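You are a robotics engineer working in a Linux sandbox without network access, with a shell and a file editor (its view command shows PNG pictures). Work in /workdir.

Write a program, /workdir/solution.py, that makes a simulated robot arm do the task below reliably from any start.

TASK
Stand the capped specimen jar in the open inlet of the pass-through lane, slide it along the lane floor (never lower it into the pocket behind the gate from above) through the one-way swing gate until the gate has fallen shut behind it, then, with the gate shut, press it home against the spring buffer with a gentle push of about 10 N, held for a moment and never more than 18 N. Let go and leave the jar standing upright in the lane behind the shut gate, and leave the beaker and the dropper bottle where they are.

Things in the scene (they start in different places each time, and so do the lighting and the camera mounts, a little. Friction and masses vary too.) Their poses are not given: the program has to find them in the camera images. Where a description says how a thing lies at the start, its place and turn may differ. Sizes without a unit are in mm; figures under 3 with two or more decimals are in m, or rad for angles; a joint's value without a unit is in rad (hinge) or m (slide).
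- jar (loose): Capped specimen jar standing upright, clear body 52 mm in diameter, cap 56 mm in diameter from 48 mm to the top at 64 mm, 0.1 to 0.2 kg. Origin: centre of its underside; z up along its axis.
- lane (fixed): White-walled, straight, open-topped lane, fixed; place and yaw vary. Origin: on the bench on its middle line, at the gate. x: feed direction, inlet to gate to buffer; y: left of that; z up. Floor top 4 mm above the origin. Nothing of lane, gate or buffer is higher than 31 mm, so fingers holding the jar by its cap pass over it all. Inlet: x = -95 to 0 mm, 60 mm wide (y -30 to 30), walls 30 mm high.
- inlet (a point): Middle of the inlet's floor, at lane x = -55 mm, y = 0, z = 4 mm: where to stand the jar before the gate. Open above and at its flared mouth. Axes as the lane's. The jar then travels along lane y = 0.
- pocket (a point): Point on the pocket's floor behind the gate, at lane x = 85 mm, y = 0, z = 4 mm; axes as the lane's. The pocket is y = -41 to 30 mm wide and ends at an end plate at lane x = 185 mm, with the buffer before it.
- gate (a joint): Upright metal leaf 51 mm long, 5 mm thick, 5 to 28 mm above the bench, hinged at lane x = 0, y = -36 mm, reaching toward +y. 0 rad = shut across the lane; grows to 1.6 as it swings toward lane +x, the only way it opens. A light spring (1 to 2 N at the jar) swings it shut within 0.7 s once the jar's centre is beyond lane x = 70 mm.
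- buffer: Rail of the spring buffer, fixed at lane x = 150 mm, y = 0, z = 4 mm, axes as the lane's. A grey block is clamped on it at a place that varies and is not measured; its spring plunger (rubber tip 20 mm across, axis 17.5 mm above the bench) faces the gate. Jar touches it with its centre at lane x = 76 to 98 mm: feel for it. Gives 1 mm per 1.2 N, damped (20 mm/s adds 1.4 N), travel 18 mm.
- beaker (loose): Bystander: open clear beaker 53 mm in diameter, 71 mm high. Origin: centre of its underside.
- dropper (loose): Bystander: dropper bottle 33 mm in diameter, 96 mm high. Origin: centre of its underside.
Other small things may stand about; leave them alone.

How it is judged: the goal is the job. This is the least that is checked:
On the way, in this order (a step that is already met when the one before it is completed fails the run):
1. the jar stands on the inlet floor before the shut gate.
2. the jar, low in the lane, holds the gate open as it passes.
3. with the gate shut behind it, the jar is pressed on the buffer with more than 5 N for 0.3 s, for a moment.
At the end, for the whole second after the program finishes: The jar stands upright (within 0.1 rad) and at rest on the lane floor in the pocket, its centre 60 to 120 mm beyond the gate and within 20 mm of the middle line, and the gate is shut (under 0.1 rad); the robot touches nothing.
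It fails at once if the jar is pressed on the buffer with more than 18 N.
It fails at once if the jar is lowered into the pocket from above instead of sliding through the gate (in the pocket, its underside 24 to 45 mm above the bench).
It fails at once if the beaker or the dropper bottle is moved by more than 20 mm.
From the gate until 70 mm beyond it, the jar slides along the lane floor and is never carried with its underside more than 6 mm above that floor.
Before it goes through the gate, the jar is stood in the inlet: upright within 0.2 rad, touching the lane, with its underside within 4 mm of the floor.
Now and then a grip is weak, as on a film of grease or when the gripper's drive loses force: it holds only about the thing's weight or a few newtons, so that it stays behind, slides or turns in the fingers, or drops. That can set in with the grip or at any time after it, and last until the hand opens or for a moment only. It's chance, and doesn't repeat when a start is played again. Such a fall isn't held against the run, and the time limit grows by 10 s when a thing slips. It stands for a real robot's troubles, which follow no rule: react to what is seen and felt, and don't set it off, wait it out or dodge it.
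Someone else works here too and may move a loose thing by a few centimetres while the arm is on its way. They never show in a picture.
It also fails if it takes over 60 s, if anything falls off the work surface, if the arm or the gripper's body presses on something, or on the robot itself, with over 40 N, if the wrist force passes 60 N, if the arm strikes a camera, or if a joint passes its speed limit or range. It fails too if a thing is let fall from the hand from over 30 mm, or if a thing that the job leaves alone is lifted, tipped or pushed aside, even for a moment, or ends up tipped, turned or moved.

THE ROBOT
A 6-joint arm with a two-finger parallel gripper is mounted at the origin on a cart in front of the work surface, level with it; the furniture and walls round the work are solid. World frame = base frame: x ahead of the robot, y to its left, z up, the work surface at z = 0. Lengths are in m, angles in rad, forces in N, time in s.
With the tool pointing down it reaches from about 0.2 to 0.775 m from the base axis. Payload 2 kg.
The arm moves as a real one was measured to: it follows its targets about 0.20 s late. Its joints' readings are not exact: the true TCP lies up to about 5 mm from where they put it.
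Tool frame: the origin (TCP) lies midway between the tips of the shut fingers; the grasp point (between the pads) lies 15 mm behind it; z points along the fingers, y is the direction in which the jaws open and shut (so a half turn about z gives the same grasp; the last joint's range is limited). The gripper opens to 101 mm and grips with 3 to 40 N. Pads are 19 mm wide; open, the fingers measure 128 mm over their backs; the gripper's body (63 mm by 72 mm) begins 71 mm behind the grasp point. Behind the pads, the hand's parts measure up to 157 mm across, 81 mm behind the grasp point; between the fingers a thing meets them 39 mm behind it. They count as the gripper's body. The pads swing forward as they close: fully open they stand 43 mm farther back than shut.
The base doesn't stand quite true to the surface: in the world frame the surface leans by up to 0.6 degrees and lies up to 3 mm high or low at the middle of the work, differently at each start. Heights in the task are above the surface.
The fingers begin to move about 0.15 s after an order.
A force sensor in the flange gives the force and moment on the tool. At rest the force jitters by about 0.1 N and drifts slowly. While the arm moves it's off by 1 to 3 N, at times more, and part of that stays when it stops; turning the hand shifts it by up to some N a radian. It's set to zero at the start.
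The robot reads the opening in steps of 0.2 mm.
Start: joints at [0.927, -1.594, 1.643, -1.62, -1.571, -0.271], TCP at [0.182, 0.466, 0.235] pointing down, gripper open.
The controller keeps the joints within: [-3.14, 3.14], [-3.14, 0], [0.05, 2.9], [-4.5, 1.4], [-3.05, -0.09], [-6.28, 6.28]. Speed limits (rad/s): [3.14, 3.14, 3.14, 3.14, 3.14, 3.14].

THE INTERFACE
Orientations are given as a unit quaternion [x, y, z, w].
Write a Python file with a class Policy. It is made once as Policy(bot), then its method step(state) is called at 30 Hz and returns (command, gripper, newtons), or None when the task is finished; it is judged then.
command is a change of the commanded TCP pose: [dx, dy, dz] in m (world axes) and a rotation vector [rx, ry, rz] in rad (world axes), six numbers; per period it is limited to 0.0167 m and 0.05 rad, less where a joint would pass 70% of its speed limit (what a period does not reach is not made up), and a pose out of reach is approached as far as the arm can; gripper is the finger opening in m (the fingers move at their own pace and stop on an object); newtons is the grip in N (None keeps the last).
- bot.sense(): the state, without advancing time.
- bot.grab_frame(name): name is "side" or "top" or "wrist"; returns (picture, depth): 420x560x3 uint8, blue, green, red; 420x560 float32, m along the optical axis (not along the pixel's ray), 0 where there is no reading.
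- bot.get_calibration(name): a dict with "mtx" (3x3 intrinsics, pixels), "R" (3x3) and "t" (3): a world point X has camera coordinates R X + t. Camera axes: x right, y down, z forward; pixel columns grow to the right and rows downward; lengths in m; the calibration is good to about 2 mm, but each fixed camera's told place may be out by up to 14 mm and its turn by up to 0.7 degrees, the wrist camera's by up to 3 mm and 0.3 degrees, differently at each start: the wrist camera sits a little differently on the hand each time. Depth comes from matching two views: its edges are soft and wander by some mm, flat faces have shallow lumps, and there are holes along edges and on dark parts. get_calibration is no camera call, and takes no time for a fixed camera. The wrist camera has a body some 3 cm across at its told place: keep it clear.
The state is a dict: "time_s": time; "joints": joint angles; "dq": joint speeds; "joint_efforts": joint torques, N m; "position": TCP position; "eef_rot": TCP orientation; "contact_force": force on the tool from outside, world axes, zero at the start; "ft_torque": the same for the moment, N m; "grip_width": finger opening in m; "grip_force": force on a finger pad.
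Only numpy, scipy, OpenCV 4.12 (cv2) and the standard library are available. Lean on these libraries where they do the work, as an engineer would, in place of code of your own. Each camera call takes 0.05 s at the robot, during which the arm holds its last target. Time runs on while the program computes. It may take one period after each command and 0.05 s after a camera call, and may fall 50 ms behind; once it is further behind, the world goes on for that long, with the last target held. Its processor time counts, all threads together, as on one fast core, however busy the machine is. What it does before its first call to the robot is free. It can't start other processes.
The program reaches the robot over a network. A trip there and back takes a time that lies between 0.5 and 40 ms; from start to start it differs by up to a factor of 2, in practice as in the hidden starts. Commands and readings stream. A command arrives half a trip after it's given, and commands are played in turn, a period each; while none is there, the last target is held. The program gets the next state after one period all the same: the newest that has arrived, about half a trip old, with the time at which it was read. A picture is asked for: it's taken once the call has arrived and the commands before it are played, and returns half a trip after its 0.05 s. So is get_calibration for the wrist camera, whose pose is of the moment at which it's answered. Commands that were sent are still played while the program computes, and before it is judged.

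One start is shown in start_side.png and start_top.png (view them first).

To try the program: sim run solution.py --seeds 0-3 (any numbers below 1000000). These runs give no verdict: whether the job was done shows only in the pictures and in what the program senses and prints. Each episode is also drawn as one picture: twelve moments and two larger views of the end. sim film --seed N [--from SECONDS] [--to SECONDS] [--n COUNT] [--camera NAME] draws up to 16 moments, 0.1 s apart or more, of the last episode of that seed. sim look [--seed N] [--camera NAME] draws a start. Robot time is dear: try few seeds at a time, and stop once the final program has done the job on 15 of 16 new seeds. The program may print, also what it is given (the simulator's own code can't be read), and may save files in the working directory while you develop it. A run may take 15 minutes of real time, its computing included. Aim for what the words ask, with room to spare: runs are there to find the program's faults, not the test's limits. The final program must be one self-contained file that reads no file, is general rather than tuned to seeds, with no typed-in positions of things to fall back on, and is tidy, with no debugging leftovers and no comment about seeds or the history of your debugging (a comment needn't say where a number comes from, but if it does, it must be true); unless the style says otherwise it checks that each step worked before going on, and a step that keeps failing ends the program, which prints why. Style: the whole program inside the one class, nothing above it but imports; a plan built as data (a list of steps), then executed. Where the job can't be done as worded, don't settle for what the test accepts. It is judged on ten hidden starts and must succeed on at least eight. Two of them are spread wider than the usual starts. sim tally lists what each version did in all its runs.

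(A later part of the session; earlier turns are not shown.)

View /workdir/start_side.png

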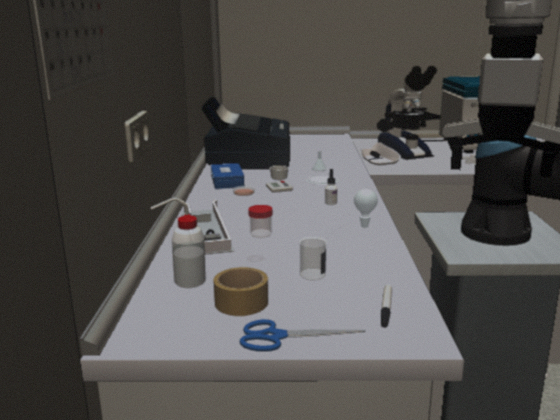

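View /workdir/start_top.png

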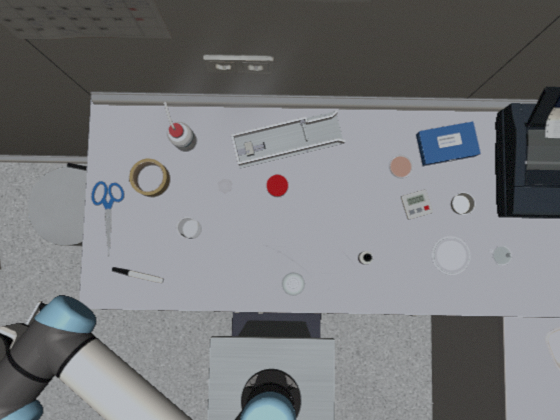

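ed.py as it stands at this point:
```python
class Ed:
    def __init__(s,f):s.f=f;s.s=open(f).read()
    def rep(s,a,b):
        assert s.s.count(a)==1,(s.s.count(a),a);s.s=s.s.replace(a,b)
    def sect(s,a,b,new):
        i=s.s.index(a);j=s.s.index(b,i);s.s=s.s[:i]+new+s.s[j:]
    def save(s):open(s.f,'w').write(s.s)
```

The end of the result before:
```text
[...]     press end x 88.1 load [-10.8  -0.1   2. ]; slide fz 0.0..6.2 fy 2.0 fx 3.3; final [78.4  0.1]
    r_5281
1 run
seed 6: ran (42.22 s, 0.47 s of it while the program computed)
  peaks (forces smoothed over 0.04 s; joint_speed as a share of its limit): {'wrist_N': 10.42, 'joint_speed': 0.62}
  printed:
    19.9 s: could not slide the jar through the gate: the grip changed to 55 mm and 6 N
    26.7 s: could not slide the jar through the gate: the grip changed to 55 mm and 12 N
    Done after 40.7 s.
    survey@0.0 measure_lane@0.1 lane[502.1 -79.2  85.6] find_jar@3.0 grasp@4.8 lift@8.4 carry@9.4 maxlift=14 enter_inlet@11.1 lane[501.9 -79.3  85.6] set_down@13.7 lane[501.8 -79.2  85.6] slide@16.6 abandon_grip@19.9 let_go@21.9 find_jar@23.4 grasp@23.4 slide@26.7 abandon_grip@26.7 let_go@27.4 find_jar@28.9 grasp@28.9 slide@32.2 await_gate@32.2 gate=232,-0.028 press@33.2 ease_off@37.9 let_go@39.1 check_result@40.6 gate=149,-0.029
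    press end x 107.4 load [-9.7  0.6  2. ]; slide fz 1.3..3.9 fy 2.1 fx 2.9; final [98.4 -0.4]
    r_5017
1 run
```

```bash
cd /workdir; cat solution.py | head -440; awk 'length>110' solution.py
```

```bash
cd /workdir; tail -n +441 solution.py
```

```text
from collections import Counter, deque
from contextlib import suppress
from types import SimpleNamespace

import cv2
import numpy as np
from scipy import ndimage, optimize, sparse
from scipy.sparse.csgraph import dijkstra
from scipy.spatial.transform import Rotation


class Policy:
    """Feeds the specimen jar through the lane's gate and presses it on the buffer.

    The jar is held by its cap with the jaws along the lane, so that a finger
    pushes it, and is carried low, round what stands in the way. The plan is a
    list of steps. Each is a generator of arm commands that checks its own
    result and raises Fault if it is wrong; the jar is then put down, found
    again, and the plan is rebuilt from where it stands.
    Units are m, rad, N and s. "Yaw" is the heading of the tool's x axis.
    """

    class Fault(Exception):
        """A step did not work."""

    DT = 1 / 30
    MAX_FAULTS = 4              # of any one step

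    # The jar
    CAP_RADIUS = 0.028
    CAP_HEIGHT = 0.016
    JAR_HEIGHT = 0.064

    # The lane, in its own frame
    FLOOR = 0.004
    MOUTH_X = -0.140            # the jar is lined up here, clear of the flare
    INLET_X = -0.055
    BEFORE_GATE_X = -0.038
    NO_RETURN_X = 0.035         # farther in, the leaf's tip may catch a jar drawn back
    PAST_GATE_X = 0.074
    LAST_TOUCH_X = 0.098
    HINGE_Y = -0.036
    BUFFER_STIFFNESS = 1200.0
    OUTLINE = np.array([        # middle lines of walls, end plate and shut gate
        [[-0.080, 0.032], [0.185, 0.032]],
        [[-0.080, -0.032], [-0.010, -0.032]],
        [[-0.010, -0.043], [0.185, -0.043]],
        [[0.185, -0.043], [0.185, 0.032]],
        [[0.0, -0.036], [0.0, 0.015]]])

    # The hand
    WIDE_OPEN = 0.100
    OPEN = 0.082
    GRIP_FORCE = 35.0
    GRIP_HEIGHT = 0.029         # TCP above the jar's underside
    TRAVEL_Z = 0.170
    REACH = 0.28, 0.765
    # Outlines of the hand at the jar: (reach from its axis, height above the jar's underside)
    LOADED_HAND = ((0.028, 0.0), (0.042, 0.036), (0.058, 0.068))
    OPEN_HAND = ((0.055, 0.036), (0.070, 0.076))

    CARRY_LIFT = 0.014          # low, so that a jar that slips out stays upright
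    OVER_LANE_LIFT = 0.060
    SIDE_MARGIN = 0.016
    FLOOR_FORCE = 2.0
    PRESS_FORCE = 10.0
    PRESS_TIME = 0.8

    # The height map of the space that the arm can reach
    MAP_CORNER = np.array([0.0, -0.80])
    MAP_CELL = 0.004
    MAP_SHAPE = (240, 400)

    def __init__(self, bot):
        self.bot = bot
        self.state = None
        self.forces = deque(maxlen=8)
        self.target = None      # commanded TCP position
        self.yaw = None         # commanded yaw
        self.start_pose = None
        self.opening = self.WIDE_OPEN
        self.top_error = np.zeros(3)    # what the top camera's told place is out by
        self.lane = None        # x, y, yaw
        self.bench = None       # plane z = a x + b y + c, about the lane
        self.obstacles = None   # height map without the jar
        self.over_bench = None  # cells of that map well inside the bench's edges
        self.jar = None         # middle of the cap's top, as last seen
        self.hold = None        # how the jar sits in the hand, while it is held
        self.route = None       # the path being carried along, and where it is clear below
        self.unloaded = None    # force reading while the held jar touches nothing
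        self.pressed = False
        self.routine = self.execute([
            ("survey the bench", self.survey),
            ("measure the lane", self.measure_lane),
            ("find the jar", self.find_jar),
        ])

    def step(self, state):
        self.state = state
        self.forces.append(np.array(state["contact_force"]))
        command = next(self.routine, None)
        return None if command is None else (command, self.opening, self.GRIP_FORCE)

    # ------------------------------------------------------------------ plan

    def plan_from(self, place):
        """The steps that remain when the jar stands free at the given place."""
        grasp = [("grasp the jar", self.grasp)]
        lift = [("lift the jar", self.lift)]
        carry = [("carry the jar to the lane", self.carry)]
        stand = [("bring the jar into the inlet", self.enter_inlet),
                 ("stand the jar on the floor", self.set_down)]
        feed = [("slide the jar through the gate", self.slide),
                ("let the gate fall shut", self.await_gate),
                ("press the jar on the buffer", self.press),
                ("ease off the buffer", self.ease_off),
                ("let go", self.let_go)]
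        check = [("confirm the result", self.check_result)]
        return {"bench": grasp + lift + carry + stand + feed + check,
                "mouth": grasp + lift + stand + feed + check,
                "lane": grasp + feed + check,
                "home": check}[place]

    def execute(self, plan):
        self.read_pose()
        self.start_pose = self.target, self.yaw
        faults = Counter()
        while plan:
            name, action = plan.pop(0)
            try:
                yield from action()
            except self.Fault as fault:
                faults[name] += 1
                print(f"{self.state['time_s']:.1f} s: could not {name}: {fault}")
                if faults[name] >= self.MAX_FAULTS:
                    print(f"Giving up after {faults[name]} failures to {name}.")
                    with suppress(self.Fault):
                        yield from self.abandon_grip()
                    return
                if action in (self.survey, self.measure_lane):
                    plan.insert(0, (name, action))
                else:
                    plan = [("put the jar down", self.abandon_grip), ("find the jar", self.find_jar)]
            else:
                if action == self.find_jar:
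                    plan = self.plan_from(self.place_of_jar())
        print(f"Done after {self.state['time_s']:.1f} s.")

    def place_of_jar(self):
        x, y = self.to_lane(self.jar)
        if not (self.MOUTH_X - 0.015 < x < 0.130 and abs(y) < 0.020):
            return "bench"
        if x < self.INLET_X - 0.010:
            return "mouth"
        return "home" if self.pressed and x > 0.062 else "lane"

    # ----------------------------------------------------------------- steps

    def survey(self):
        """Rough places of the lane, the jar and all else, from the top camera."""
        yield from self.wait(0.1)
        view = self.look("top")
        heights = self.height_map(view)
        self.lane = self.match_lane(heights, np.radians(np.arange(0, 360, 3)))
        cap = self.find_cap(view)
        self.jar = None if cap is None else cap.top
        self.obstacles = np.zeros_like(heights)
        self.add_obstacles(view, cap)
        self.over_bench = ndimage.binary_erosion(
            ndimage.binary_closing(heights != 0, iterations=8), iterations=12)

    def measure_lane(self):
        """The lane's exact pose from the wrist camera; the survey is shifted to suit."""
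        above = np.r_[self.from_lane(0.010, 0), self.TRAVEL_Z]
        yield from self.travel(above, self.feed_yaw())
        view = self.look("wrist")
        rough = self.lane
        found = self.match_lane(self.height_map(view), rough[2] + np.radians([-6, -3, 0, 3, 6]))
        self.lane = self.fit_lane(view, found, free_yaw=True)
        self.bench = view.bench
        shift = self.lane[:2] - rough[:2]
        self.top_error[:2] += shift
        self.obstacles = ndimage.shift(self.obstacles, shift / self.MAP_CELL, order=0)
        if self.jar is not None:
            self.jar[:2] += shift
        self.add_obstacles(view, self.find_cap(view))

    def find_jar(self):
        """Look down on where the jar was last seen; failing that, ask the top camera."""
        if self.jar is None:
            self.jar = getattr(self.find_cap(self.look("top")), "top", None)
        if self.jar is None:
            yield from self.rise(self.TRAVEL_Z)
            self.jar = getattr(self.find_cap(self.look("wrist")), "top", None)
        if self.jar is None:
            yield from self.travel(*self.start_pose)
            raise self.Fault("no camera sees it standing")
        if np.linalg.norm(self.jar[:2] - self.target[:2]) > 0.040:
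            yield from self.rise(self.TRAVEL_Z)
            yield from self.travel(np.r_[self.jar[:2], self.TRAVEL_Z], self.grasp_yaw())
        self.see_jar()

    def grasp(self):
        """Come down in stages, looking again at each, and close on the cap."""
        self.opening = self.OPEN
        for _ in range(4):
            yaw = self.grasp_yaw()
            if abs(yaw - self.yaw) > 0.2:
                yield from self.rise(self.jar[2] + 0.060)
                yield from self.travel(np.r_[self.jar[:2], self.target[2]], yaw)
            yield from self.travel(self.jar + [0, 0, 0.002], yaw, speed=0.25)
            if self.see_jar() < 0.012:
                break
        else:
            raise self.Fault("the jar keeps moving")
        down = [0, 0, self.GRIP_HEIGHT - self.JAR_HEIGHT]
        if np.linalg.norm(self.jar[:2] - self.target[:2]) > 0.004:
            yield from self.move(np.r_[self.jar[:2], self.target[2]], settle=False)
        yield from self.move(self.jar + down, speed=0.06, force_limit=10)
        if self.see_jar(map_scene=False) > 0.005:
            raise self.Fault("the jar has moved")
        free_force = self.mean_force()

        self.opening = 0.045
        for _ in range(45):
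            yield from self.wait(self.DT)
            if self.state["grip_force"] > 1 or self.state["grip_width"] < 0.048:
                break
        yield from self.wait(0.35)
        width = self.state["grip_width"]
        if not -0.006 < width - 2 * self.CAP_RADIUS < 0.003:
            raise self.Fault(f"the fingers stopped at {width * 1000:.0f} mm")
        view = self.look("wrist")
        cap = self.find_cap(view)
        if cap is None:
            raise self.Fault("the cap is not between the fingers")
        self.hold = SimpleNamespace(
            width=width, cap=cap, camera=view.camera, bench=view.bench, checked=self.state["time_s"],
            offset=self.turn(cap.top - self.state["position"], -self.yaw))
        self.unloaded = free_force

    def lift(self):
        yield from self.move(self.target + [0, 0, self.CARRY_LIFT], speed=0.06, watch=self.feel_grip)
        self.check_grip()

    def carry(self):
        """Follow a low route to the lane's mouth or, if that is obstructed, to above the inlet."""
        self.add_obstacles(self.look("top"), SimpleNamespace(top=self.held_jar()))
        lift = self.lift_map()
        mouth, inlet = self.from_lane(self.MOUTH_X, 0), self.from_lane(self.INLET_X, 0)
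        by_mouth = np.linalg.norm(mouth) < self.REACH[1] and lift[self.cell(mouth)] <= lift[self.cell(inlet)]
        goal = (mouth if by_mouth else inlet) - self.turn(self.hold.offset, self.feed_yaw())[:2]
        route, lifts = self.low_route(lift, self.target[:2], goal)
        start_z = self.target[2] - self.CARRY_LIFT
        end_z = self.plane_z(self.bench, goal) + self.JAR_HEIGHT - self.hold.offset[2]
        path = np.c_[route, np.linspace(start_z, end_z, len(route)) + lifts]
        self.route = SimpleNamespace(path=path, clear=lifts < self.CARRY_LIFT + 0.002)
        yield from self.move(path, self.feed_yaw(), speed=0.22, watch=self.watch_grip)

    def enter_inlet(self):
        """Line the jar up with the lane and take it to the middle of the inlet."""
        self.check_grip()
        self.sight_lane()
        start, end = (self.hand_at(x, self.target[2]) for x in (self.commanded()[0], self.INLET_X))
        start_is_clear = self.route is not None and self.route.clear[-1]
        self.route = SimpleNamespace(path=np.array([start, end]), clear=np.array([start_is_clear, True]))
        yield from self.move(start, force_limit=8, watch=self.feel_grip, settle=False)
        yield from self.move(end, speed=0.08, force_limit=8, watch=self.watch_grip)
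        self.route = None
        self.check_grip()

    def set_down(self):
        """Lower the jar until the floor is felt."""
        view, cap = self.sight_lane()
        floor_z = self.target[2] - self.gap_below(cap, view)
        yield from self.move(self.hand_at(self.INLET_X, floor_z + 0.002), speed=0.05, force_limit=10)
        yield from self.wait(0.2)
        self.unloaded = self.mean_force()
        while self.load()[2] < self.FLOOR_FORCE + 0.5:
            if self.target[2] < floor_z - 0.005:
                raise self.Fault("no floor was felt")
            self.feel_grip()
            yield self.command(self.target - [0, 0, 0.003 * self.DT])
        yield self.command(np.r_[self.target[:2], self.state["position"][2]])
        yield from self.wait(0.4)
        self.check_grip()
        if cap.tilt > 0.06:
            raise self.Fault("it leans in the fingers")

    def slide(self):
        """Push the jar along the floor until the gate can swing back behind it."""
        if self.commanded()[0] < self.PAST_GATE_X:
            yield from self.glide_to(self.PAST_GATE_X, 0.035, watch=lambda: self.watch_grip(every=0.8))

    def await_gate(self):
        for _ in range(3):
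            for _ in range(round(0.9 / self.DT)):
                self.feel_grip()
                yield self.glide(0)
            self.check_grip()
            if self.gate_is_shut(self.look("wrist")):
                return
            if self.load()[0] > -3:
                yield from self.glide_to(self.commanded()[0] + 0.002, 0.01)
        raise self.Fault("it stays open")

    def press(self):
        """Feel for the buffer, build up the push and hold it."""
        rest = self.load(samples=8)[0]
        light_x = self.commanded()[0]
        held = 0.0
        for _ in range(round(8 / self.DT)):
            self.feel_grip()
            push = rest - self.load()[0]
            held = held + self.DT if push > self.PRESS_FORCE - 1 else max(0.0, held - self.DT)
            if held >= self.PRESS_TIME:
                self.check_grip()
                self.pressed = True
                return
            # Should the sensor drift, the travel since a light touch bounds the push too.
            if push < 4:
                light_x = min(self.to_lane(self.held_jar())[0], self.LAST_TOUCH_X + 0.005)
            room = light_x + 10 / self.BUFFER_STIFFNESS - self.commanded()[0]
            yield self.glide(np.clip(min(0.0018 * (self.PRESS_FORCE - push), 4 * room), -0.01, 0.01))
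        raise self.Fault("the push did not build up")

    def ease_off(self):
        """Draw back until the spring is slack, so that it cannot throw the jar."""
        slack_x = self.commanded()[0] + min(self.load()[0], 0) / self.BUFFER_STIFFNESS - 0.002
        yield from self.glide_to(max(slack_x, self.PAST_GATE_X - 0.001), 0.02)
        yield from self.wait(0.3)

    def let_go(self):
        if self.hold is not None:
            self.jar = self.held_jar()
        self.hold = self.route = None
        self.opening = self.OPEN
        for _ in range(45):
            yield from self.wait(self.DT)
            if self.state["grip_width"] > self.OPEN - 0.004:
                break
        else:
            raise self.Fault("the fingers do not open")
        yield from self.rise(self.plane_z(self.bench, self.target) + 0.095)

    def check_result(self):
        yield from self.wait(0.1)
        view = self.look("wrist")
        cap = self.find_cap(view)
        if cap is None or cap.tilt > 0.1:
            raise self.Fault("the jar is not standing under the hand")
        x, y = self.to_lane(cap.top)
        if not (0.060 < x < 0.120 and abs(y) < 0.020 and self.gate_is_shut(view)):
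            self.pressed = False
            raise self.Fault("the jar is not in the pocket behind a shut gate")

    def abandon_grip(self):
        """After a fault: stand a jar that is still between the fingers, and let go."""
        if self.hold is not None:
            yield from self.wait(0.2)
            with suppress(self.Fault):
                if self.state["grip_width"] > 0.048:
                    yield from self.stand_jar()
        if self.bench is not None:
            yield from self.let_go()

    def stand_jar(self):
        """Bring the jar to where it will stay upright: on flat ground, clear of both springs."""
        self.jar = self.held_jar()
        x = self.commanded()[0]
        if self.place_of_jar() in ("lane", "home") and x > self.BEFORE_GATE_X:
            if x >= self.PAST_GATE_X:
                yield from self.ease_off()
            else:
                yield from self.glide_to(self.BEFORE_GATE_X if x < self.NO_RETURN_X else self.PAST_GATE_X, 0.04)
                yield from self.wait(0.4)
            return
        if self.route is not None and self.route.clear.any():
            path, clear = self.route.path, np.flatnonzero(self.route.clear)
            here = np.linalg.norm(path - self.target, axis=1).argmin()
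            there = clear[abs(clear - here).argmin()]
            stretch = np.linspace(here, there, abs(there - here) + 1).round().astype(int)
            if np.linalg.norm(path[there] - self.target) > 0.008:
                yield from self.move(path[stretch[1:] if there != here else stretch], force_limit=8)
        view = self.look("wrist")
        cap = self.find_cap(view)
        gap = 0 if cap is None else self.gap_below(cap, view)
        if gap > 0.002:
            yield from self.move(self.target - [0, 0, gap - 0.001], speed=0.04, force_limit=5)

    # ----------------------------------------------------------- the held jar

    def held_jar(self):
        return self.state["position"] + self.turn(self.hold.offset, self.yaw)

    def commanded(self):
        """Lane x and y to which the held jar is being sent."""
        return self.to_lane(self.target + self.turn(self.hold.offset, self.yaw))

    def hand_at(self, x, z):
        """TCP position that puts the held jar on the lane's middle line at x."""
        return np.r_[self.from_lane(x, 0) - self.turn(self.hold.offset, self.yaw)[:2], z]

    def sight_lane(self):
        """Measure jar and lane in one picture, in which the camera's errors cancel."""
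        view = self.look("wrist")
        cap = self.find_cap(view)
        if cap is None:
            raise self.Fault("the jar is gone from the hand")
        self.hold.offset = self.turn(cap.top - self.state["position"], -self.yaw)
        self.lane = self.fit_lane(view, self.lane, free_yaw=False)
        return view, cap

    def gap_below(self, cap, view):
        """Height of the jar's lowest point above the bench or the lane's floor."""
        ground = self.plane_z(view.bench, cap.top) + self.FLOOR * self.on_lane(cap.top, 0.02)
        return cap.top[2] - self.JAR_HEIGHT - self.CAP_RADIUS * np.sin(cap.tilt) - ground

    def feel_grip(self):
        width, force = self.state["grip_width"], self.state["grip_force"]
        if abs(width - self.hold.width) > 0.002 or force < self.GRIP_FORCE / 2:
            raise self.Fault(f"the grip changed to {width * 1000:.0f} mm and {force:.0f} N")

    def check_grip(self):
        """Compare the cap's place in the wrist picture with that at the grasp."""
        self.feel_grip()
        self.hold.checked = self.state["time_s"]
        cap = self.find_cap(self.look("wrist", self.hold.camera, self.hold.bench))
        if cap is None:
            raise self.Fault("the jar is gone from the hand")
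        slip = np.linalg.norm(cap.top - self.hold.cap.top)
        swing = np.linalg.norm(cap.slope - self.hold.cap.slope)
        if slip > 0.004 or swing > 0.07:
            raise self.Fault(f"the jar slipped by {slip * 1000:.0f} mm and {swing:.2f} rad")

    def watch_grip(self, every=0.45):
        self.feel_grip()
        if self.state["time_s"] - self.hold.checked > every:
            self.check_grip()

                yield from self.glide_to(self.BEFORE_GATE_X if x < self.NO_RETURN_X else self.PAST_GATE_X, 0.04)
        circle = optimize.least_squares(misses, [*middle[:2], self.CAP_RADIUS], loss="soft_l1", f_scale=0.001).x
        return SimpleNamespace(top=np.r_[circle[:2], top_z], slope=plane[:2], tilt=np.arctan(np.hypot(*plane[:2])))
```

```text
    def see_jar(self, map_scene=True):
        """Update the place of the free jar; returns how far it is from the last one."""
        view = self.look("wrist")
        cap = self.find_cap(view)
        if cap is None:
            self.jar = None
            raise self.Fault("the jar is not under the hand")
        if cap.tilt > 0.25:
            raise self.Fault("the jar is not standing upright")
        if map_scene:
            self.add_obstacles(view, cap)
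        moved = np.linalg.norm(cap.top[:2] - self.jar[:2])
        self.jar = cap.top
        return moved

    # ---------------------------------------------------------------- motion

    def read_pose(self):
        self.target = np.array(self.state["position"])
        x_axis = Rotation.from_quat(self.state["eef_rot"]).apply([1, 0, 0])
        self.yaw = np.arctan2(x_axis[1], x_axis[0]) % (2 * np.pi)

    def command(self, position, yaw=None):
        yaw = self.yaw if yaw is None else yaw
        change = np.r_[position - self.target, 0, 0, yaw - self.yaw]
        self.target, self.yaw = np.array(position), yaw
        return change

    def wait(self, seconds):
        for _ in range(round(seconds / self.DT)):
            yield np.zeros(6)

    def settle(self):
        yield from self.wait(0.25)
        for _ in range(15):
            if np.linalg.norm(self.state["position"] - self.target) < 0.0004:
                break
            yield np.zeros(6)

    def move(self, path, yaw=None, speed=0.1, force_limit=25, watch=None, settle=True):
        """Go to a point, or along a polyline, easing in and out; stop on an unexpected force."""
        path = np.vstack([self.target, path])
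        along = np.r_[0, np.cumsum(np.linalg.norm(np.diff(path, axis=0), axis=1))]
        first_yaw, turn = self.yaw, 0 if yaw is None else yaw - self.yaw
        cruise = max(along[-1] / speed, abs(turn) / 1.1, 0.1) / self.DT
        ramp = np.hanning(9 + round(20 * speed))
        rate = np.convolve(np.ones(int(np.ceil(cruise))), ramp)
        before = self.mean_force()
        for share in np.cumsum(rate) / rate.sum():
            if np.linalg.norm(self.mean_force(3) - before) > force_limit:
                yield self.command(self.state["position"])
                raise self.Fault("the hand met something")
            if watch:
                watch()
            point = [np.interp(share * along[-1], along, axis) for axis in path.T]
            yield self.command(np.array(point), first_yaw + share * turn)
        if settle:
            yield from self.settle()

    def travel(self, position, yaw, speed=0.35):
        """A move through free air, after which target and arm must agree."""
        yield from self.move(position, yaw, speed=speed, force_limit=30)
        if np.linalg.norm(self.state["position"] - self.target) > 0.003:
            self.read_pose()

    def rise(self, z):
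        if z > self.target[2] + 0.001:
            yield from self.move(np.r_[self.target[:2], z], speed=0.2)

    def glide(self, speed):
        """One period along the lane: bear lightly on the floor and yield to the walls."""
        _, side, up = self.load()
        across = 0.0005 * (side - np.clip(side, -3, 3)) - self.commanded()[1]
        rise = 0.0002 * (up - self.FLOOR_FORCE)
        velocity = self.turn([speed, np.clip(across, -0.004, 0.004), np.clip(rise, -0.001, 0.003)],
                             self.lane[2])
        velocity[2] += self.bench[:2] @ velocity[:2]
        return self.command(self.target + velocity * self.DT)

    def glide_to(self, x, top_speed, watch=None):
        speed = 0.0
        while abs(remaining := x - self.commanded()[0]) > 0.0002:
            if -np.sign(remaining) * self.load()[0] > 12:
                raise self.Fault("the jar is stuck")
            if watch:
                watch()
            speed = min(top_speed, speed + 0.003, 0.004 + 3 * abs(remaining))
            yield self.glide(np.sign(remaining) * speed)

    def mean_force(self, samples=8):
        return np.mean(list(self.forces)[-samples:], axis=0)

    def load(self, samples=3):
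        """Force on the held jar from outside, along the lane's axes."""
        return self.turn(self.mean_force(samples) - self.unloaded, -self.lane[2])

    # -------------------------------------------------------------- geometry

    @staticmethod
    def turn(vectors, angle):
        """2D or 3D vectors turned about the vertical."""
        vectors = np.asarray(vectors, float)
        c, s, n = np.cos(angle), np.sin(angle), vectors.shape[-1]
        return vectors @ np.array([[c, s, 0], [-s, c, 0], [0, 0, 1]])[:n, :n]

    @staticmethod
    def plane_z(plane, points):
        return points[..., :2] @ plane[:2] + plane[2]

    def to_lane(self, points, lane=None):
        lane = self.lane if lane is None else lane
        return self.turn(points[..., :2] - lane[:2], -lane[2])

    def from_lane(self, x, y):
        return self.lane[:2] + self.turn([x, y], self.lane[2])

    def on_lane(self, points, margin):
        x, y = np.moveaxis(self.to_lane(points), -1, 0)
        return (abs(x - 0.045) < 0.145 + margin) & (abs(y + 0.003) < 0.043 + margin)

    def feed_yaw(self):
        """Jaws along the lane, with the wrist camera on the robot's side."""
        return self.lane[2] % np.pi + np.pi / 2

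    # ------------------------------------------------------- obstacles, routes

    def cell(self, points):
        return tuple(((points - self.MAP_CORNER) / self.MAP_CELL).astype(int).T)

    def cell_centres(self, stride=1):
        cells = np.moveaxis(np.indices(self.MAP_SHAPE), 0, -1)[::stride, ::stride]
        return self.MAP_CORNER + (cells + 0.5) * self.MAP_CELL

    def height_map(self, view):
        """Mean height above the bench of the points in each cell; 0 where none is seen."""
        keep = view.scene & (abs(view.height - 0.11) < 0.14)
        cells = np.floor((view.points[keep][:, :2] - self.MAP_CORNER) / self.MAP_CELL).astype(int)
        inside = np.all((cells >= 0) & (cells < self.MAP_SHAPE), axis=1)
        index = np.ravel_multi_index(cells[inside].T, self.MAP_SHAPE)
        size = np.prod(self.MAP_SHAPE)
        total = np.bincount(index, view.height[keep][inside], size)
        count = np.bincount(index, minlength=size)
        return (total / np.maximum(count, 1)).reshape(self.MAP_SHAPE).astype(np.float32)

    def add_obstacles(self, view, cap):
        """Enter all that a picture shows, but for the jar, in the obstacle map."""
        heights = self.height_map(view)
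        if view.name == "wrist":
            bare = (heights != 0) & (heights < 0.004)
            self.obstacles[ndimage.binary_erosion(bare, iterations=3)] = 0
        heights = cv2.medianBlur(heights, 3)
        heights[heights < 0.008] = 0
        if cap is not None:
            # The jar's blurred edge trails off behind it, as seen from the camera.
            trail = (cap.top - view.eye)[:2] * cap.top[2] / (view.eye[2] - cap.top[2])
            segment = np.array([[cap.top[:2], cap.top[:2] + trail]])
            heights[self.distance_to_segments(self.cell_centres(), segment)[..., 0] < 0.040] = 0
        if view.name == "top":
            # From this far, thin things read about half as tall as they are.
            heights += np.minimum(heights, 0.035)
        self.obstacles = np.maximum(self.obstacles, heights)

    def grasp_yaw(self):
        """The yaw nearest the lane's at which the open fingers have room."""
        if self.place_of_jar() != "bench":
            return self.feed_yaw()
        around = self.cell_centres() - self.jar[:2]
        distance = np.linalg.norm(around, axis=-1)
        near = (distance > 0.038) & (distance < 0.12) & (self.obstacles > 0.03)
        around, heights = around[near], self.obstacles[near]

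        def cost(yaw):
            local = np.abs(self.turn(around, -yaw))
            room = 0.025
            for reach, above in self.OPEN_HAND:
                outside = np.maximum(local[heights > above] - [0.014, reach], 0)
                room = np.linalg.norm(outside, axis=1).min(initial=room)
            return 0.004 * abs(yaw - self.feed_yaw()) - room

        return min([self.feed_yaw(), *np.radians(np.arange(90, 271, 10))], key=cost)

    def lift_map(self):
        """How high the jar's underside must be in each cell for jar and hand to clear all else."""
        centres = self.cell_centres()
        heights = self.obstacles.copy()
        heights[self.on_lane(centres, 0.018)] = 0
        heights[np.linalg.norm(centres - self.target[:2], axis=-1) < 0.042] = 0
        lift = np.where(self.on_lane(centres, self.CAP_RADIUS + 0.006), self.OVER_LANE_LIFT, self.CARRY_LIFT)
        for reach, above in self.LOADED_HAND:
            size = 2 * round((reach + self.SIDE_MARGIN) / self.MAP_CELL) + 1
            disc = cv2.getStructuringElement(cv2.MORPH_ELLIPSE, (size, size))
            lift = np.maximum(lift, cv2.dilate(heights, disc) - above + 0.012)
        return lift

    def low_route(self, lift, start, goal):
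        """Points from start to goal, and how high the jar must be lifted at each."""
        stride = 2
        centres = self.cell_centres(stride)
        radius = np.linalg.norm(centres, axis=-1)
        shunned = ~self.over_bench[::stride, ::stride] | (radius < self.REACH[0]) | (radius > self.REACH[1])
        toll = 1 + 150 * (lift[::stride, ::stride] - self.CARRY_LIFT) + 30 * shunned
        toll += 2 * self.on_lane(centres, self.CAP_RADIUS + self.SIDE_MARGIN)
        toll = (toll + ndimage.gaussian_filter(toll, 2)).ravel()
        node = np.arange(toll.size).reshape(radius.shape)
        links = [(node[:-1], node[1:]), (node[:, :-1], node[:, 1:]),
                 (node[:-1, :-1], node[1:, 1:]), (node[:-1, 1:], node[1:, :-1])]
        a, b = (np.concatenate([link[end].ravel() for link in links]) for end in (0, 1))
        centres = centres.reshape(-1, 2)
        weight = np.linalg.norm(centres[a] - centres[b], axis=1) * (toll[a] + toll[b])
        first, last = (np.linalg.norm(centres - end, axis=1).argmin() for end in (start, goal))
        _, towards_goal = dijkstra(sparse.csr_matrix((weight, (a, b)), (toll.size, toll.size)),
                                   directed=False, indices=last, return_predecessors=True)
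        nodes = [first]
        while nodes[-1] != last:
            nodes.append(towards_goal[nodes[-1]])

        route = np.vstack([[start] * 8, centres[nodes], [goal] * 8])
        route = ndimage.gaussian_filter1d(route, 2, axis=0, mode="nearest")
        lifts = ndimage.maximum_filter1d(lift[self.cell(route)], 3)
        along = np.r_[0, np.cumsum(np.linalg.norm(np.diff(route, axis=0), axis=1))]
        return route, np.max(lifts - 1.5 * abs(along[:, None] - along), axis=1)

    # ---------------------------------------------------------------- vision

    def look(self, name, camera=None, bench=None):
        """A picture with its points in the world and their heights above the bench."""
        picture, depth = self.bot.grab_frame(name)
        camera = camera or self.bot.get_calibration(name)
        rows, columns = np.indices(depth.shape, np.float32)
        pixels = np.dstack([columns, rows, np.ones_like(rows)])
        rays = pixels @ (np.linalg.inv(camera["mtx"]).T @ camera["R"]).astype(np.float32)
        eye = -camera["R"].T @ camera["t"] + (self.top_error if name == "top" else 0)
        points = eye.astype(np.float32) + rays * depth[..., None]
        view = SimpleNamespace(name=name, picture=picture, depth=depth, valid=depth > 0,
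                               camera=camera, eye=eye, rays=rays, points=points, bench=bench)
        if bench is None:
            tcp = self.state["position"]
            hand = (points[..., 2] > tcp[2]) & (np.linalg.norm(points[..., :2] - tcp[:2], axis=-1) < 0.09)
            robot = hand | (points[..., 2] > 0.19)
            robot = cv2.dilate(np.uint8(robot & view.valid), np.ones((11, 11)))
            view.scene = view.valid & (robot == 0)
            view.bench = self.fit_bench(points[::4, ::4][view.scene[::4, ::4]], name)
        view.height = points[..., 2] - self.plane_z(view.bench, points)
        return view

    def fit_bench(self, points, name):
        points = points[abs(points[:, 2]) < 0.035].astype(float)
        tolerances = (0.015, 0.008, 0.005, 0.004)
        if name == "wrist":
            near = np.linalg.norm(points[:, :2] - self.target[:2], axis=1) < 0.25
            points = points[near & ~self.on_lane(points, 0.02)]
            tolerances = (0.006, 0.003, 0.002)
        else:
            points = points[np.linalg.norm(points[:, :2], axis=1) > 0.28]
        if len(points) < 200:
            raise self.Fault("the bench is out of sight")
        terms = np.c_[points[:, :2], np.ones(len(points))]
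        plane = np.array([0, 0, np.median(points[:, 2])])
        for tolerance in tolerances:
            close = abs(terms @ plane - points[:, 2]) < tolerance
            plane = np.linalg.lstsq(terms[close], points[close, 2], rcond=None)[0]
        return plane

    def find_cap(self, view):
        """The middle of the red cap's top and its tilt, or None."""
        blue, green, red = np.moveaxis(view.picture.astype(np.float32), -1, 0)
        mask = np.uint8(red > 1.7 * np.maximum(blue, green) + 4)
        count, labels, stats, _ = cv2.connectedComponentsWithStats(mask)
        for label in sorted(range(1, count), key=lambda k: -stats[k, cv2.CC_STAT_AREA]):
            if stats[label, cv2.CC_STAT_AREA] < 100:
                break
            blob = np.uint8(labels == label)
            inner = (cv2.erode(blob, np.ones((5, 5))) > 0) & view.valid
            if inner.sum() < 40:
                continue
            points = view.points[inner].astype(float)
            middle = np.median(points, axis=0)
            distance = np.median(view.depth[inner])
            area = blob.sum() * (distance / view.camera["mtx"][0, 0]) ** 2
            highest = 0.10 if self.hold is None else 0.25
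            if 0.55 < area / (np.pi * self.CAP_RADIUS ** 2) < 2 and np.median(view.height[inner]) < highest:
                return self.fit_cap(view, blob, points, middle)
        return None

    def fit_cap(self, view, blob, points, middle):
        """Height and tilt from the depth of the top; place from the red outline."""
        face = points[np.linalg.norm(points[:, :2] - middle[:2], axis=1) < 0.016] - middle
        if len(face) < 20:
            return None
        plane = np.linalg.lstsq(np.c_[face[:, :2], np.ones(len(face))], face[:, 2], rcond=None)[0]
        top_z = middle[2] + plane[2]
        contours, _ = cv2.findContours(blob, cv2.RETR_EXTERNAL, cv2.CHAIN_APPROX_NONE)
        columns, rows = np.vstack(contours)[:, 0].T
        rays = view.rays[rows, columns]
        upper, lower = (view.eye[:2] + rays[:, :2] * (z - view.eye[2]) / rays[:, 2:]
                        for z in (top_z, top_z - self.CAP_HEIGHT))
        segments = np.stack([upper, lower], axis=1)

        def misses(circle):
            return self.distance_to_segments(circle[:2], segments) - circle[2]

        circle = optimize.least_squares(misses, [*middle[:2], self.CAP_RADIUS], loss="soft_l1", f_scale=0.001).x
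        return SimpleNamespace(top=np.r_[circle[:2], top_z], slope=plane[:2], tilt=np.arctan(np.hypot(*plane[:2])))

    @staticmethod
    def distance_to_segments(points, segments):
        span = segments[:, 1] - segments[:, 0]
        relative = points[..., None, :] - segments[:, 0]
        share = np.clip((relative * span).sum(-1) / (span * span).sum(-1), 0, 1)
        return np.linalg.norm(relative - share[..., None] * span, axis=-1)

    def match_lane(self, heights, yaws):
        """The lane pose whose outline best matches the ridges of a height map."""
        half, middle = 45, np.array([0.045, 0])
        heights = np.clip(heights, 0, 0.025)
        best_score, best = 0.4, None
        for yaw in yaws:
            drawing = np.zeros((2 * half + 1, 2 * half + 1), np.float32)
            lines = self.turn(self.OUTLINE - middle, yaw)[..., ::-1] / self.MAP_CELL + half
            cv2.polylines(drawing, np.int32(np.round(lines * 16)), False, 1, shift=4)
            template = cv2.GaussianBlur(drawing, (0, 0), 1) - cv2.GaussianBlur(drawing, (0, 0), 3)
            _, score, _, corner = cv2.minMaxLoc(cv2.matchTemplate(heights, template, cv2.TM_CCORR))
            if score > best_score:
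                centre = self.MAP_CORNER + (np.array(corner[::-1]) + half + 0.5) * self.MAP_CELL
                best_score, best = score, np.r_[centre - self.turn(middle, yaw), yaw]
        if best is None:
            raise self.Fault("the lane is out of sight")
        return best

    def fit_lane(self, view, guess, free_yaw):
        """Refine a lane pose on the points at the height of the walls' tops."""
        points = view.points[view.scene & (abs(view.height - 0.030) < 0.0035)][:, :2].astype(float)
        outline = self.OUTLINE.copy()
        outline[-1, :, 0] += self.gate_face(view, guess)

        def misses(change):
            local = self.to_lane(points, guess + change * [1, 1, free_yaw])
            return self.distance_to_segments(local, outline).min(axis=1)

        points = points[misses(np.zeros(3)) < 0.009]
        if len(points) < 150:
            raise self.Fault("the lane's walls are out of sight")
        points = points[::1 + len(points) // 1500]
        fit = optimize.least_squares(misses, np.zeros(3), loss="soft_l1", f_scale=0.002)
        return guess + fit.x * [1, 1, free_yaw]

    def gate_face(self, view, lane):
        """Lane x at which the shut leaf appears: the camera sees the face on its own side."""
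        return np.clip(0.04 * self.to_lane(view.eye, lane)[0], -0.002, 0.002)

    def gate_is_shut(self, view):
        """Whether the free end of the leaf is seen straight across the lane."""
        x, y = self.to_lane(view.points[view.scene & (abs(view.height - 0.027) < 0.004)]).T
        x -= self.gate_face(view, self.lane)
        leaf = (abs(x) < 0.012) & (abs(y - 0.004) < 0.010)
        return leaf.sum() > 20 and np.median(np.arctan2(x[leaf], y[leaf] - self.HINGE_Y)) < 0.09
```

```bash
cd /workdir; python3 - <<'E'
from ed import Ed
e=Ed('solution.py')
e.rep('''                yield self.command(self.state["position"])
                raise''','''                steps = 2 + int(np.linalg.norm(self.state["position"] - self.target) / 0.012)
                for point in np.linspace(self.target, self.state["position"], steps)[1:]:
                    yield self.command(point)
                raise''')
e.sect("            highest = 0.10","                return self.fit_cap",'''            if self.hold is None:
                plausible = np.median(view.height[inner]) < 0.10
            else:
                plausible = abs(view.camera["R"][0] @ (middle - view.eye)) < 0.045
            if plausible and 0.55 < area / (np.pi * self.CAP_RADIUS ** 2) < 2:
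''')
e.rep('''"""The middle of the red cap's top and its tilt, or None."""''','''"""The red cap, by its size and its height (or place between the fingers), or None."""''')
e.rep("speed=0.04, force_limit=5","speed=0.04, force_limit=7")
e.rep('''                yield from self.glide_to(self.BEFORE_GATE_X if x < self.NO_RETURN_X else self.PAST_GATE_X, 0.04)
''','''                way_out = self.BEFORE_GATE_X if x < self.NO_RETURN_X else self.PAST_GATE_X
                yield from self.glide_to(way_out, 0.04)
''')
e.sect("        circle = optimize","\n    @staticmethod\n    def distance",'''        guess = [*middle[:2], self.CAP_RADIUS]
        centre = optimize.least_squares(misses, guess, loss="soft_l1", f_scale=0.001).x[:2]
        slope = plane[:2]
        return SimpleNamespace(top=np.r_[centre, top_z], slope=slope, tilt=np.arctan(np.hypot(*slope)))
''')
e.rep('''"""Look down on where the jar was last seen; failing that, ask the top camera."""''','''"""Look down on the jar; if its place is unknown, search the pictures for it first."""''')
e.rep('''        self.top_error = np.zeros(3)    # what the top camera's told place is out by''','''        self.top_error = np.zeros(3)    # correction of the top camera's told place''')
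e.save()
E
python3 -m pyflakes solution.py; sim run solution.py --seeds 100-107 | grep -v drawn
```

```text
seed 100: ran (31.87 s, 0.35 s of it while the program computed)
  peaks (forces smoothed over 0.04 s; joint_speed as a share of its limit): {'wrist_N': 10.27, 'joint_speed': 0.53}
  printed:
    Done after 30.4 s.
seed 101: ran (33.51 s, 0.36 s of it while the program computed)
  peaks (forces smoothed over 0.04 s; joint_speed as a share of its limit): {'wrist_N': 10.29, 'joint_speed': 0.59}
  printed:
    Done after 32.1 s.
seed 102: ran (32.18 s, 0.42 s of it while the program computed)
  peaks (forces smoothed over 0.04 s; joint_speed as a share of its limit): {'wrist_N': 10.26, 'joint_speed': 0.52}; upsets: ['jar was moved 26 mm at 2.1 s']
  printed:
    Done after 30.8 s.
seed 103: ran (37.4 s, 0.47 s of it while the program computed)
  peaks (forces smoothed over 0.04 s; joint_speed as a share of its limit): {'wrist_N': 10.68, 'joint_speed': 0.62}; upsets: ['jar was moved 18 mm at 1.6 s']
  printed:
    Done after 36.0 s.
seed 104: ran (30.17 s, 0.4 s of it while the program computed)
  peaks (forces smoothed over 0.04 s; joint_speed as a share of its limit): {'wrist_N': 10.76, 'joint_speed': 0.53}
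  printed:
    Done after 28.8 s.
seed 105: ran (32.77 s, 0.38 s of it while the program computed)
  peaks (forces smoothed over 0.04 s; joint_speed as a share of its limit): {'wrist_N': 10.53, 'joint_speed': 0.56}; upsets: ['jar was moved 29 mm at 1.7 s']
  printed:
    Done after 31.4 s.
seed 106: ran (33.93 s, 0.34 s of it while the program computed)
  peaks (forces smoothed over 0.04 s; joint_speed as a share of its limit): {'wrist_N': 10.89, 'joint_speed': 0.53}
  printed:
    Done after 32.5 s.
seed 107: ran (31.38 s, 0.35 s of it while the program computed)
  peaks (forces smoothed over 0.04 s; joint_speed as a share of its limit): {'wrist_N': 10.48, 'joint_speed': 0.57}
  printed:
    Done after 30.0 s.
8 run
```

```bash
cd /workdir; sim run solution.py --seeds 108-115 | grep -v drawn; sim tally; ls pics | tail -40
```

```text
seed 108: ran (30.69 s, 0.35 s of it while the program computed)
  peaks (forces smoothed over 0.04 s; joint_speed as a share of its limit): {'wrist_N': 10.62, 'joint_speed': 0.54}; upsets: ['jar was moved 27 mm at 2.6 s']
  printed:
    Done after 29.3 s.
seed 109: ran (32.13 s, 0.42 s of it while the program computed)
  peaks (forces smoothed over 0.04 s; joint_speed as a share of its limit): {'wrist_N': 11.66, 'joint_speed': 0.52}
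  printed:
    Done after 30.7 s.
seed 110: ran (30.45 s, 0.32 s of it while the program computed)
  peaks (forces smoothed over 0.04 s; joint_speed as a share of its limit): {'wrist_N': 10.48, 'joint_speed': 0.57}
  printed:
    Done after 29.0 s.
seed 111: ran (32.87 s, 0.37 s of it while the program computed)
  peaks (forces smoothed over 0.04 s; joint_speed as a share of its limit): {'wrist_N': 10.03, 'joint_speed': 0.54}
  printed:
    Done after 31.4 s.
seed 112: ran (30.1 s, 0.34 s of it while the program computed)
  peaks (forces smoothed over 0.04 s; joint_speed as a share of its limit): {'wrist_N': 11.13, 'joint_speed': 0.53}
  printed:
    Done after 28.7 s.
seed 113: ran (33.64 s, 0.4 s of it while the program computed)
  peaks (forces smoothed over 0.04 s; joint_speed as a share of its limit): {'wrist_N': 11.02, 'joint_speed': 0.58}
  printed:
    Done after 32.2 s.
seed 114: ran (36.15 s, 0.34 s of it while the program computed)
  peaks (forces smoothed over 0.04 s; joint_speed as a share of its limit): {'wrist_N': 10.14, 'joint_speed': 0.63}
  printed:
    8.5 s: could not lift the jar: the grip changed to 55 mm and 16 N
    Done after 34.7 s.
seed 115: ran (29.58 s, 0.41 s of it while the program computed)
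  peaks (forces smoothed over 0.04 s; joint_speed as a share of its limit): {'wrist_N': 10.29, 'joint_speed': 0.58}
  printed:
    Done after 28.2 s.
8 run
version 1, grab.py: 8 runs, on seeds 0-7; peak wrist force 0 N, highest fall 0 mm, largest shift of a thing to be left alone 0 mm
version 2, ex1.py: 2 runs, on seeds 0-1; peak wrist force 1 N, highest fall 0 mm, largest shift of a thing to be left alone 0 mm
version 3, dev.py: 2 runs, on seeds 0-1; peak wrist force 10 N, highest fall 0 mm, largest shift of a thing to be left alone 0 mm
version 4, dev.py: 6 runs, on seeds 1-6; peak wrist force 10 N, highest fall 0 mm, largest shift of a thing to be left alone 0 mm
version 5, dev.py: 1 runs, on seeds 1; peak wrist force 10 N, highest fall 1 mm, largest shift of a thing to be left alone 0 mm
version 6, dev.py: 1 runs, on seeds 5; peak wrist force 9 N, highest fall 0 mm, largest shift of a thing to be left alone 0 mm
version 7, dev.py: 1 runs, on seeds 4; peak wrist force 10 N, highest fall 0 mm, largest shift of a thing to be left alone 0 mm
version 8, dev.py: 1 runs, on seeds 7; peak wrist force 7 N, highest fall 4 mm, largest shift of a thing to be left alone 0 mm
version 9, devc.py: 1 runs, on seeds 7; peak wrist force 10 N, highest fall 2 mm, largest shift of a thing to be left alone 0 mm
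version 10, deva.py: 1 runs, on seeds 5; peak wrist force 11 N, highest fall 0 mm, largest shift of a thing to be left alone 0 mm
version 11, devb.py: 1 runs, on seeds 6; peak wrist force 10 N, highest fall 0 mm, largest shift of a thing to be left alone 0 mm
version 12, solution.py as it stands: 16 runs, on seeds 100-115; peak wrist force 12 N, highest fall 0 mm, largest shift of a thing to be left alone 0 mm
film_10_0.png
film_10_1.png
film_12_0.png
film_12_1.png
film_18_1.png
film_18_2.png
film_18_3.png
film_18_4.png
film_18_5.png
film_18_6.png
film_19_1.png
film_20_5.png
film_21_4.png
film_22_7.png
film_23_5.png
film_24_7.png
film_25_6.png
film_33_100.png
film_33_101.png
film_33_102.png
film_33_103.png
film_33_104.png
film_33_105.png
film_33_106.png
film_33_107.png
film_41_108.png
film_41_109.png
film_41_110.png
film_41_111.png
film_41_112.png
film_41_113.png
film_41_114.png
film_41_115.png
part_0_5.png
part_1_7.png
```

```bash
cd /workdir; python3 - <<'E'
import cv2,glob,numpy as np
fs=sorted(glob.glob('pics/film_33_*')+glob.glob('pics/film_41_*'))
t=[]
for f in fs:
    im=cv2.imread(f)[675+60:675+330,60:540].copy();cv2.putText(im,f[-7:-4],(5,25),0,.8,(0,255,255),2);t.append(im)
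cv2.imwrite('a.png',np.vstack([np.hstack(t[i:i+4]) for i in range(0,16,4)]))
E
sim film --seed 103 --from 8 --to 35 --n 16 --camera side
```

View /workdir/a.png

View /workdir/pics/film_33_103.png

```text
picture: /workdir/pics/part_2_103.png
```

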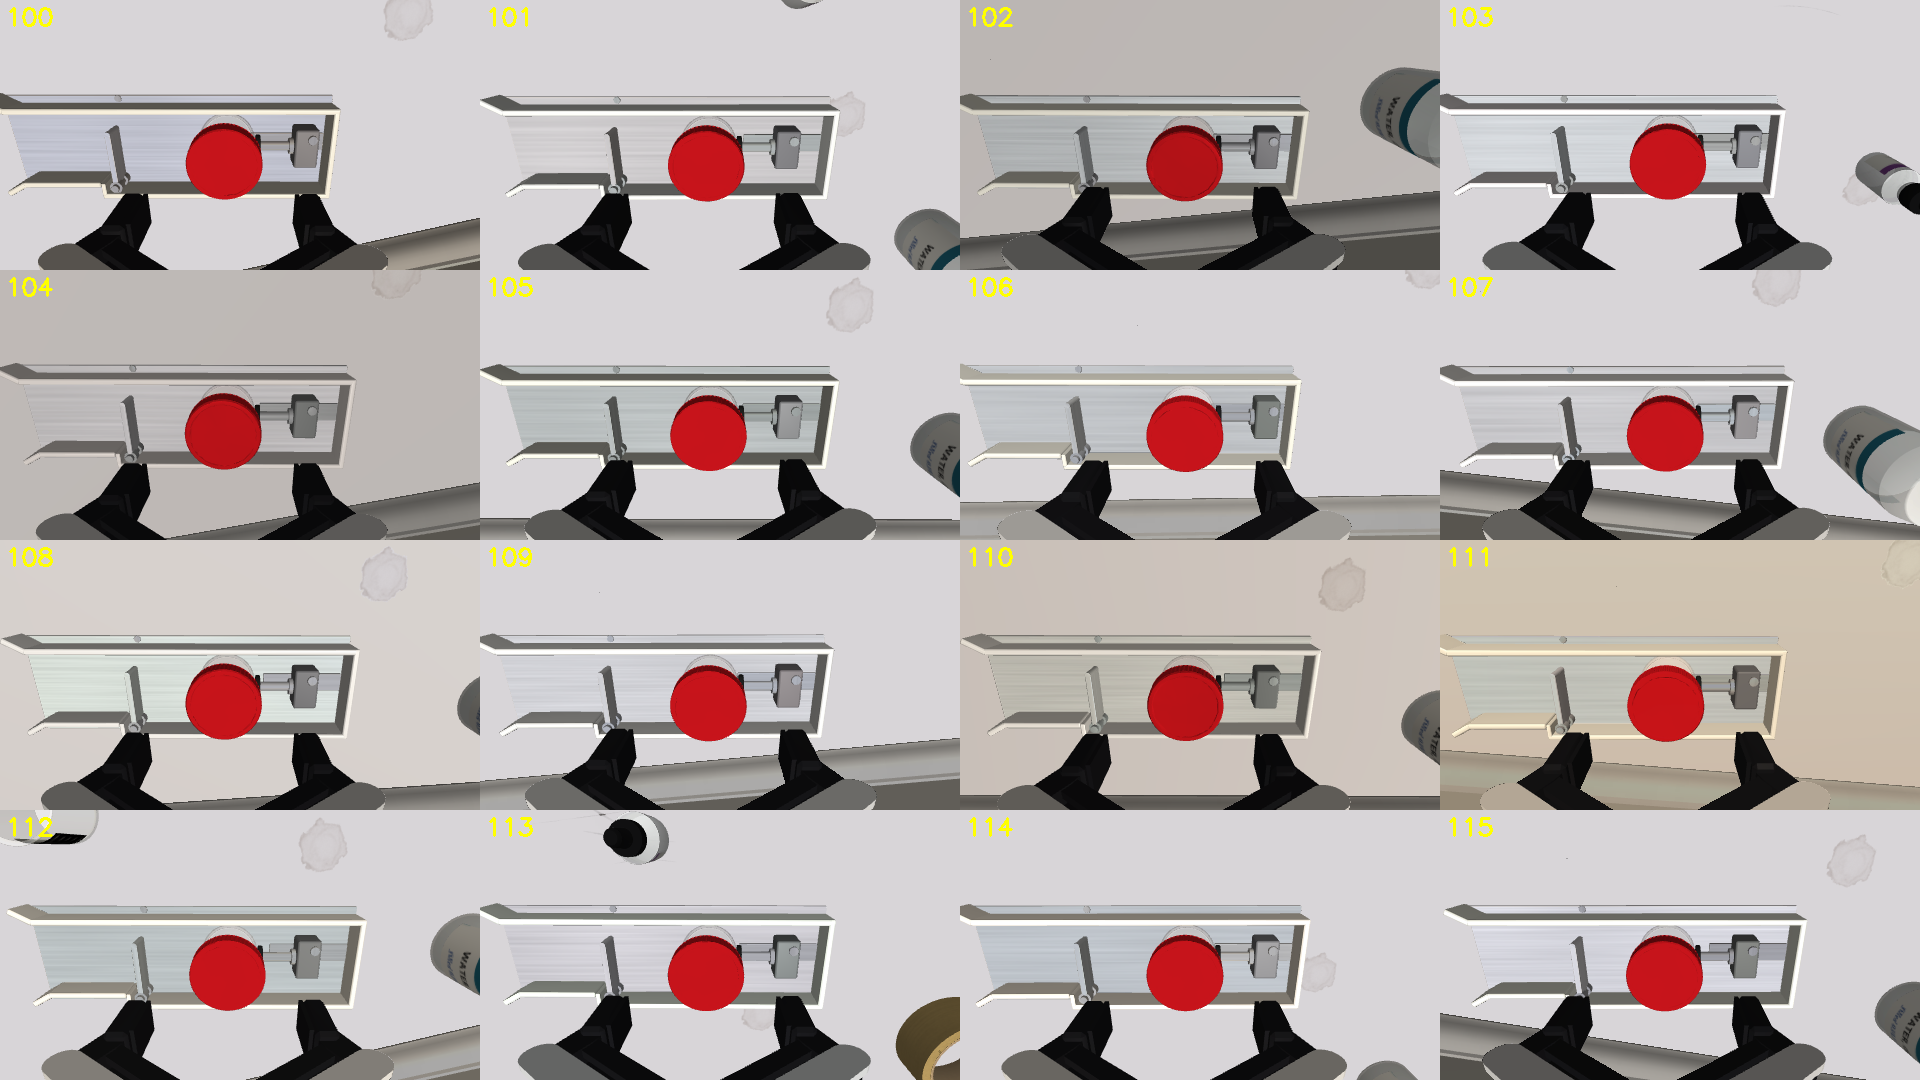

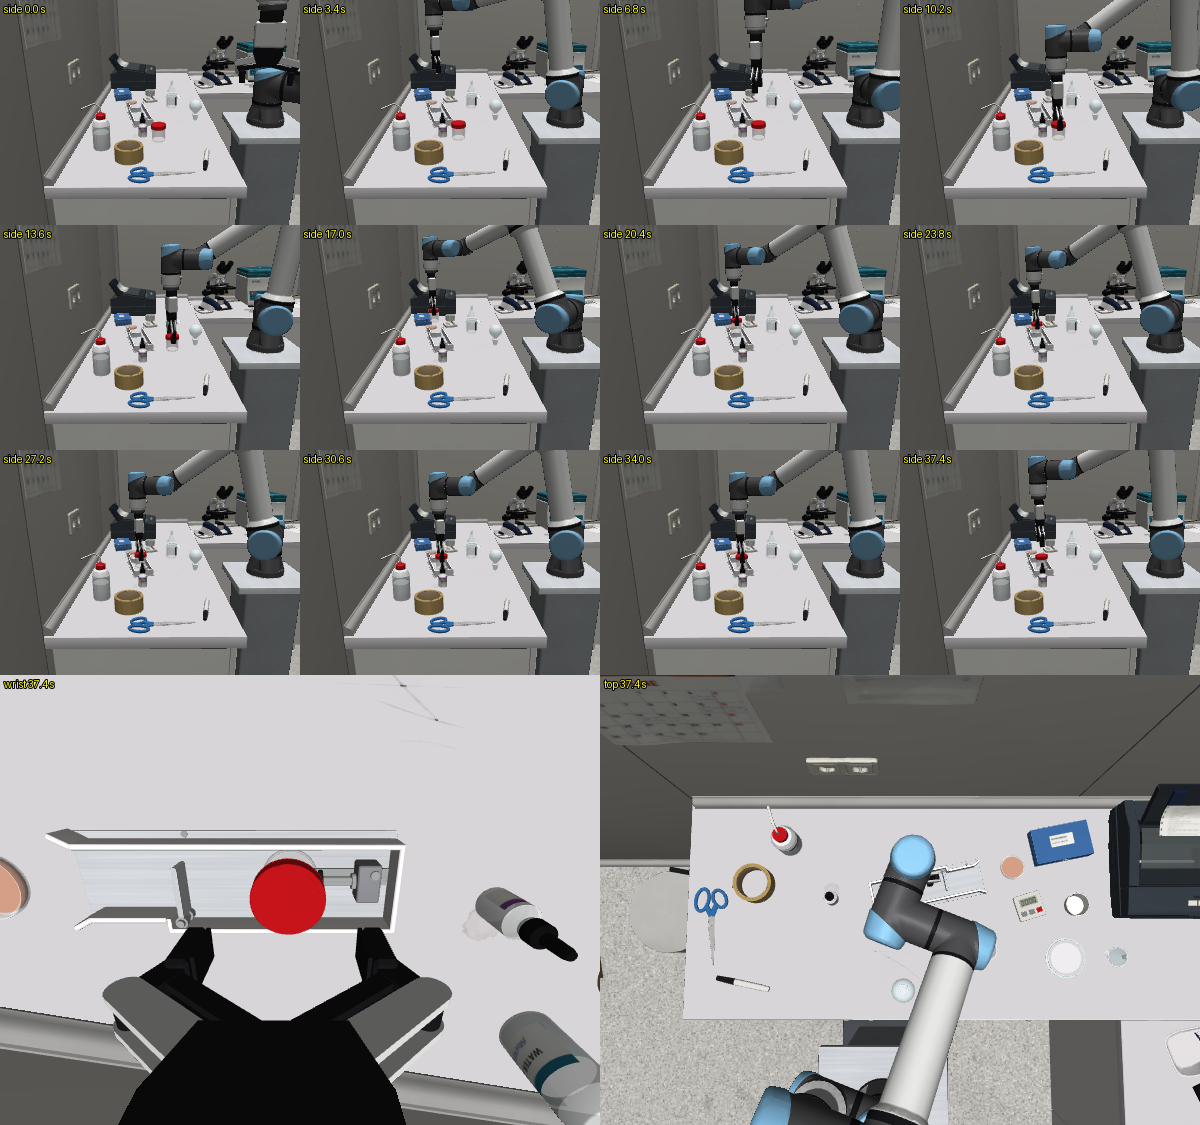

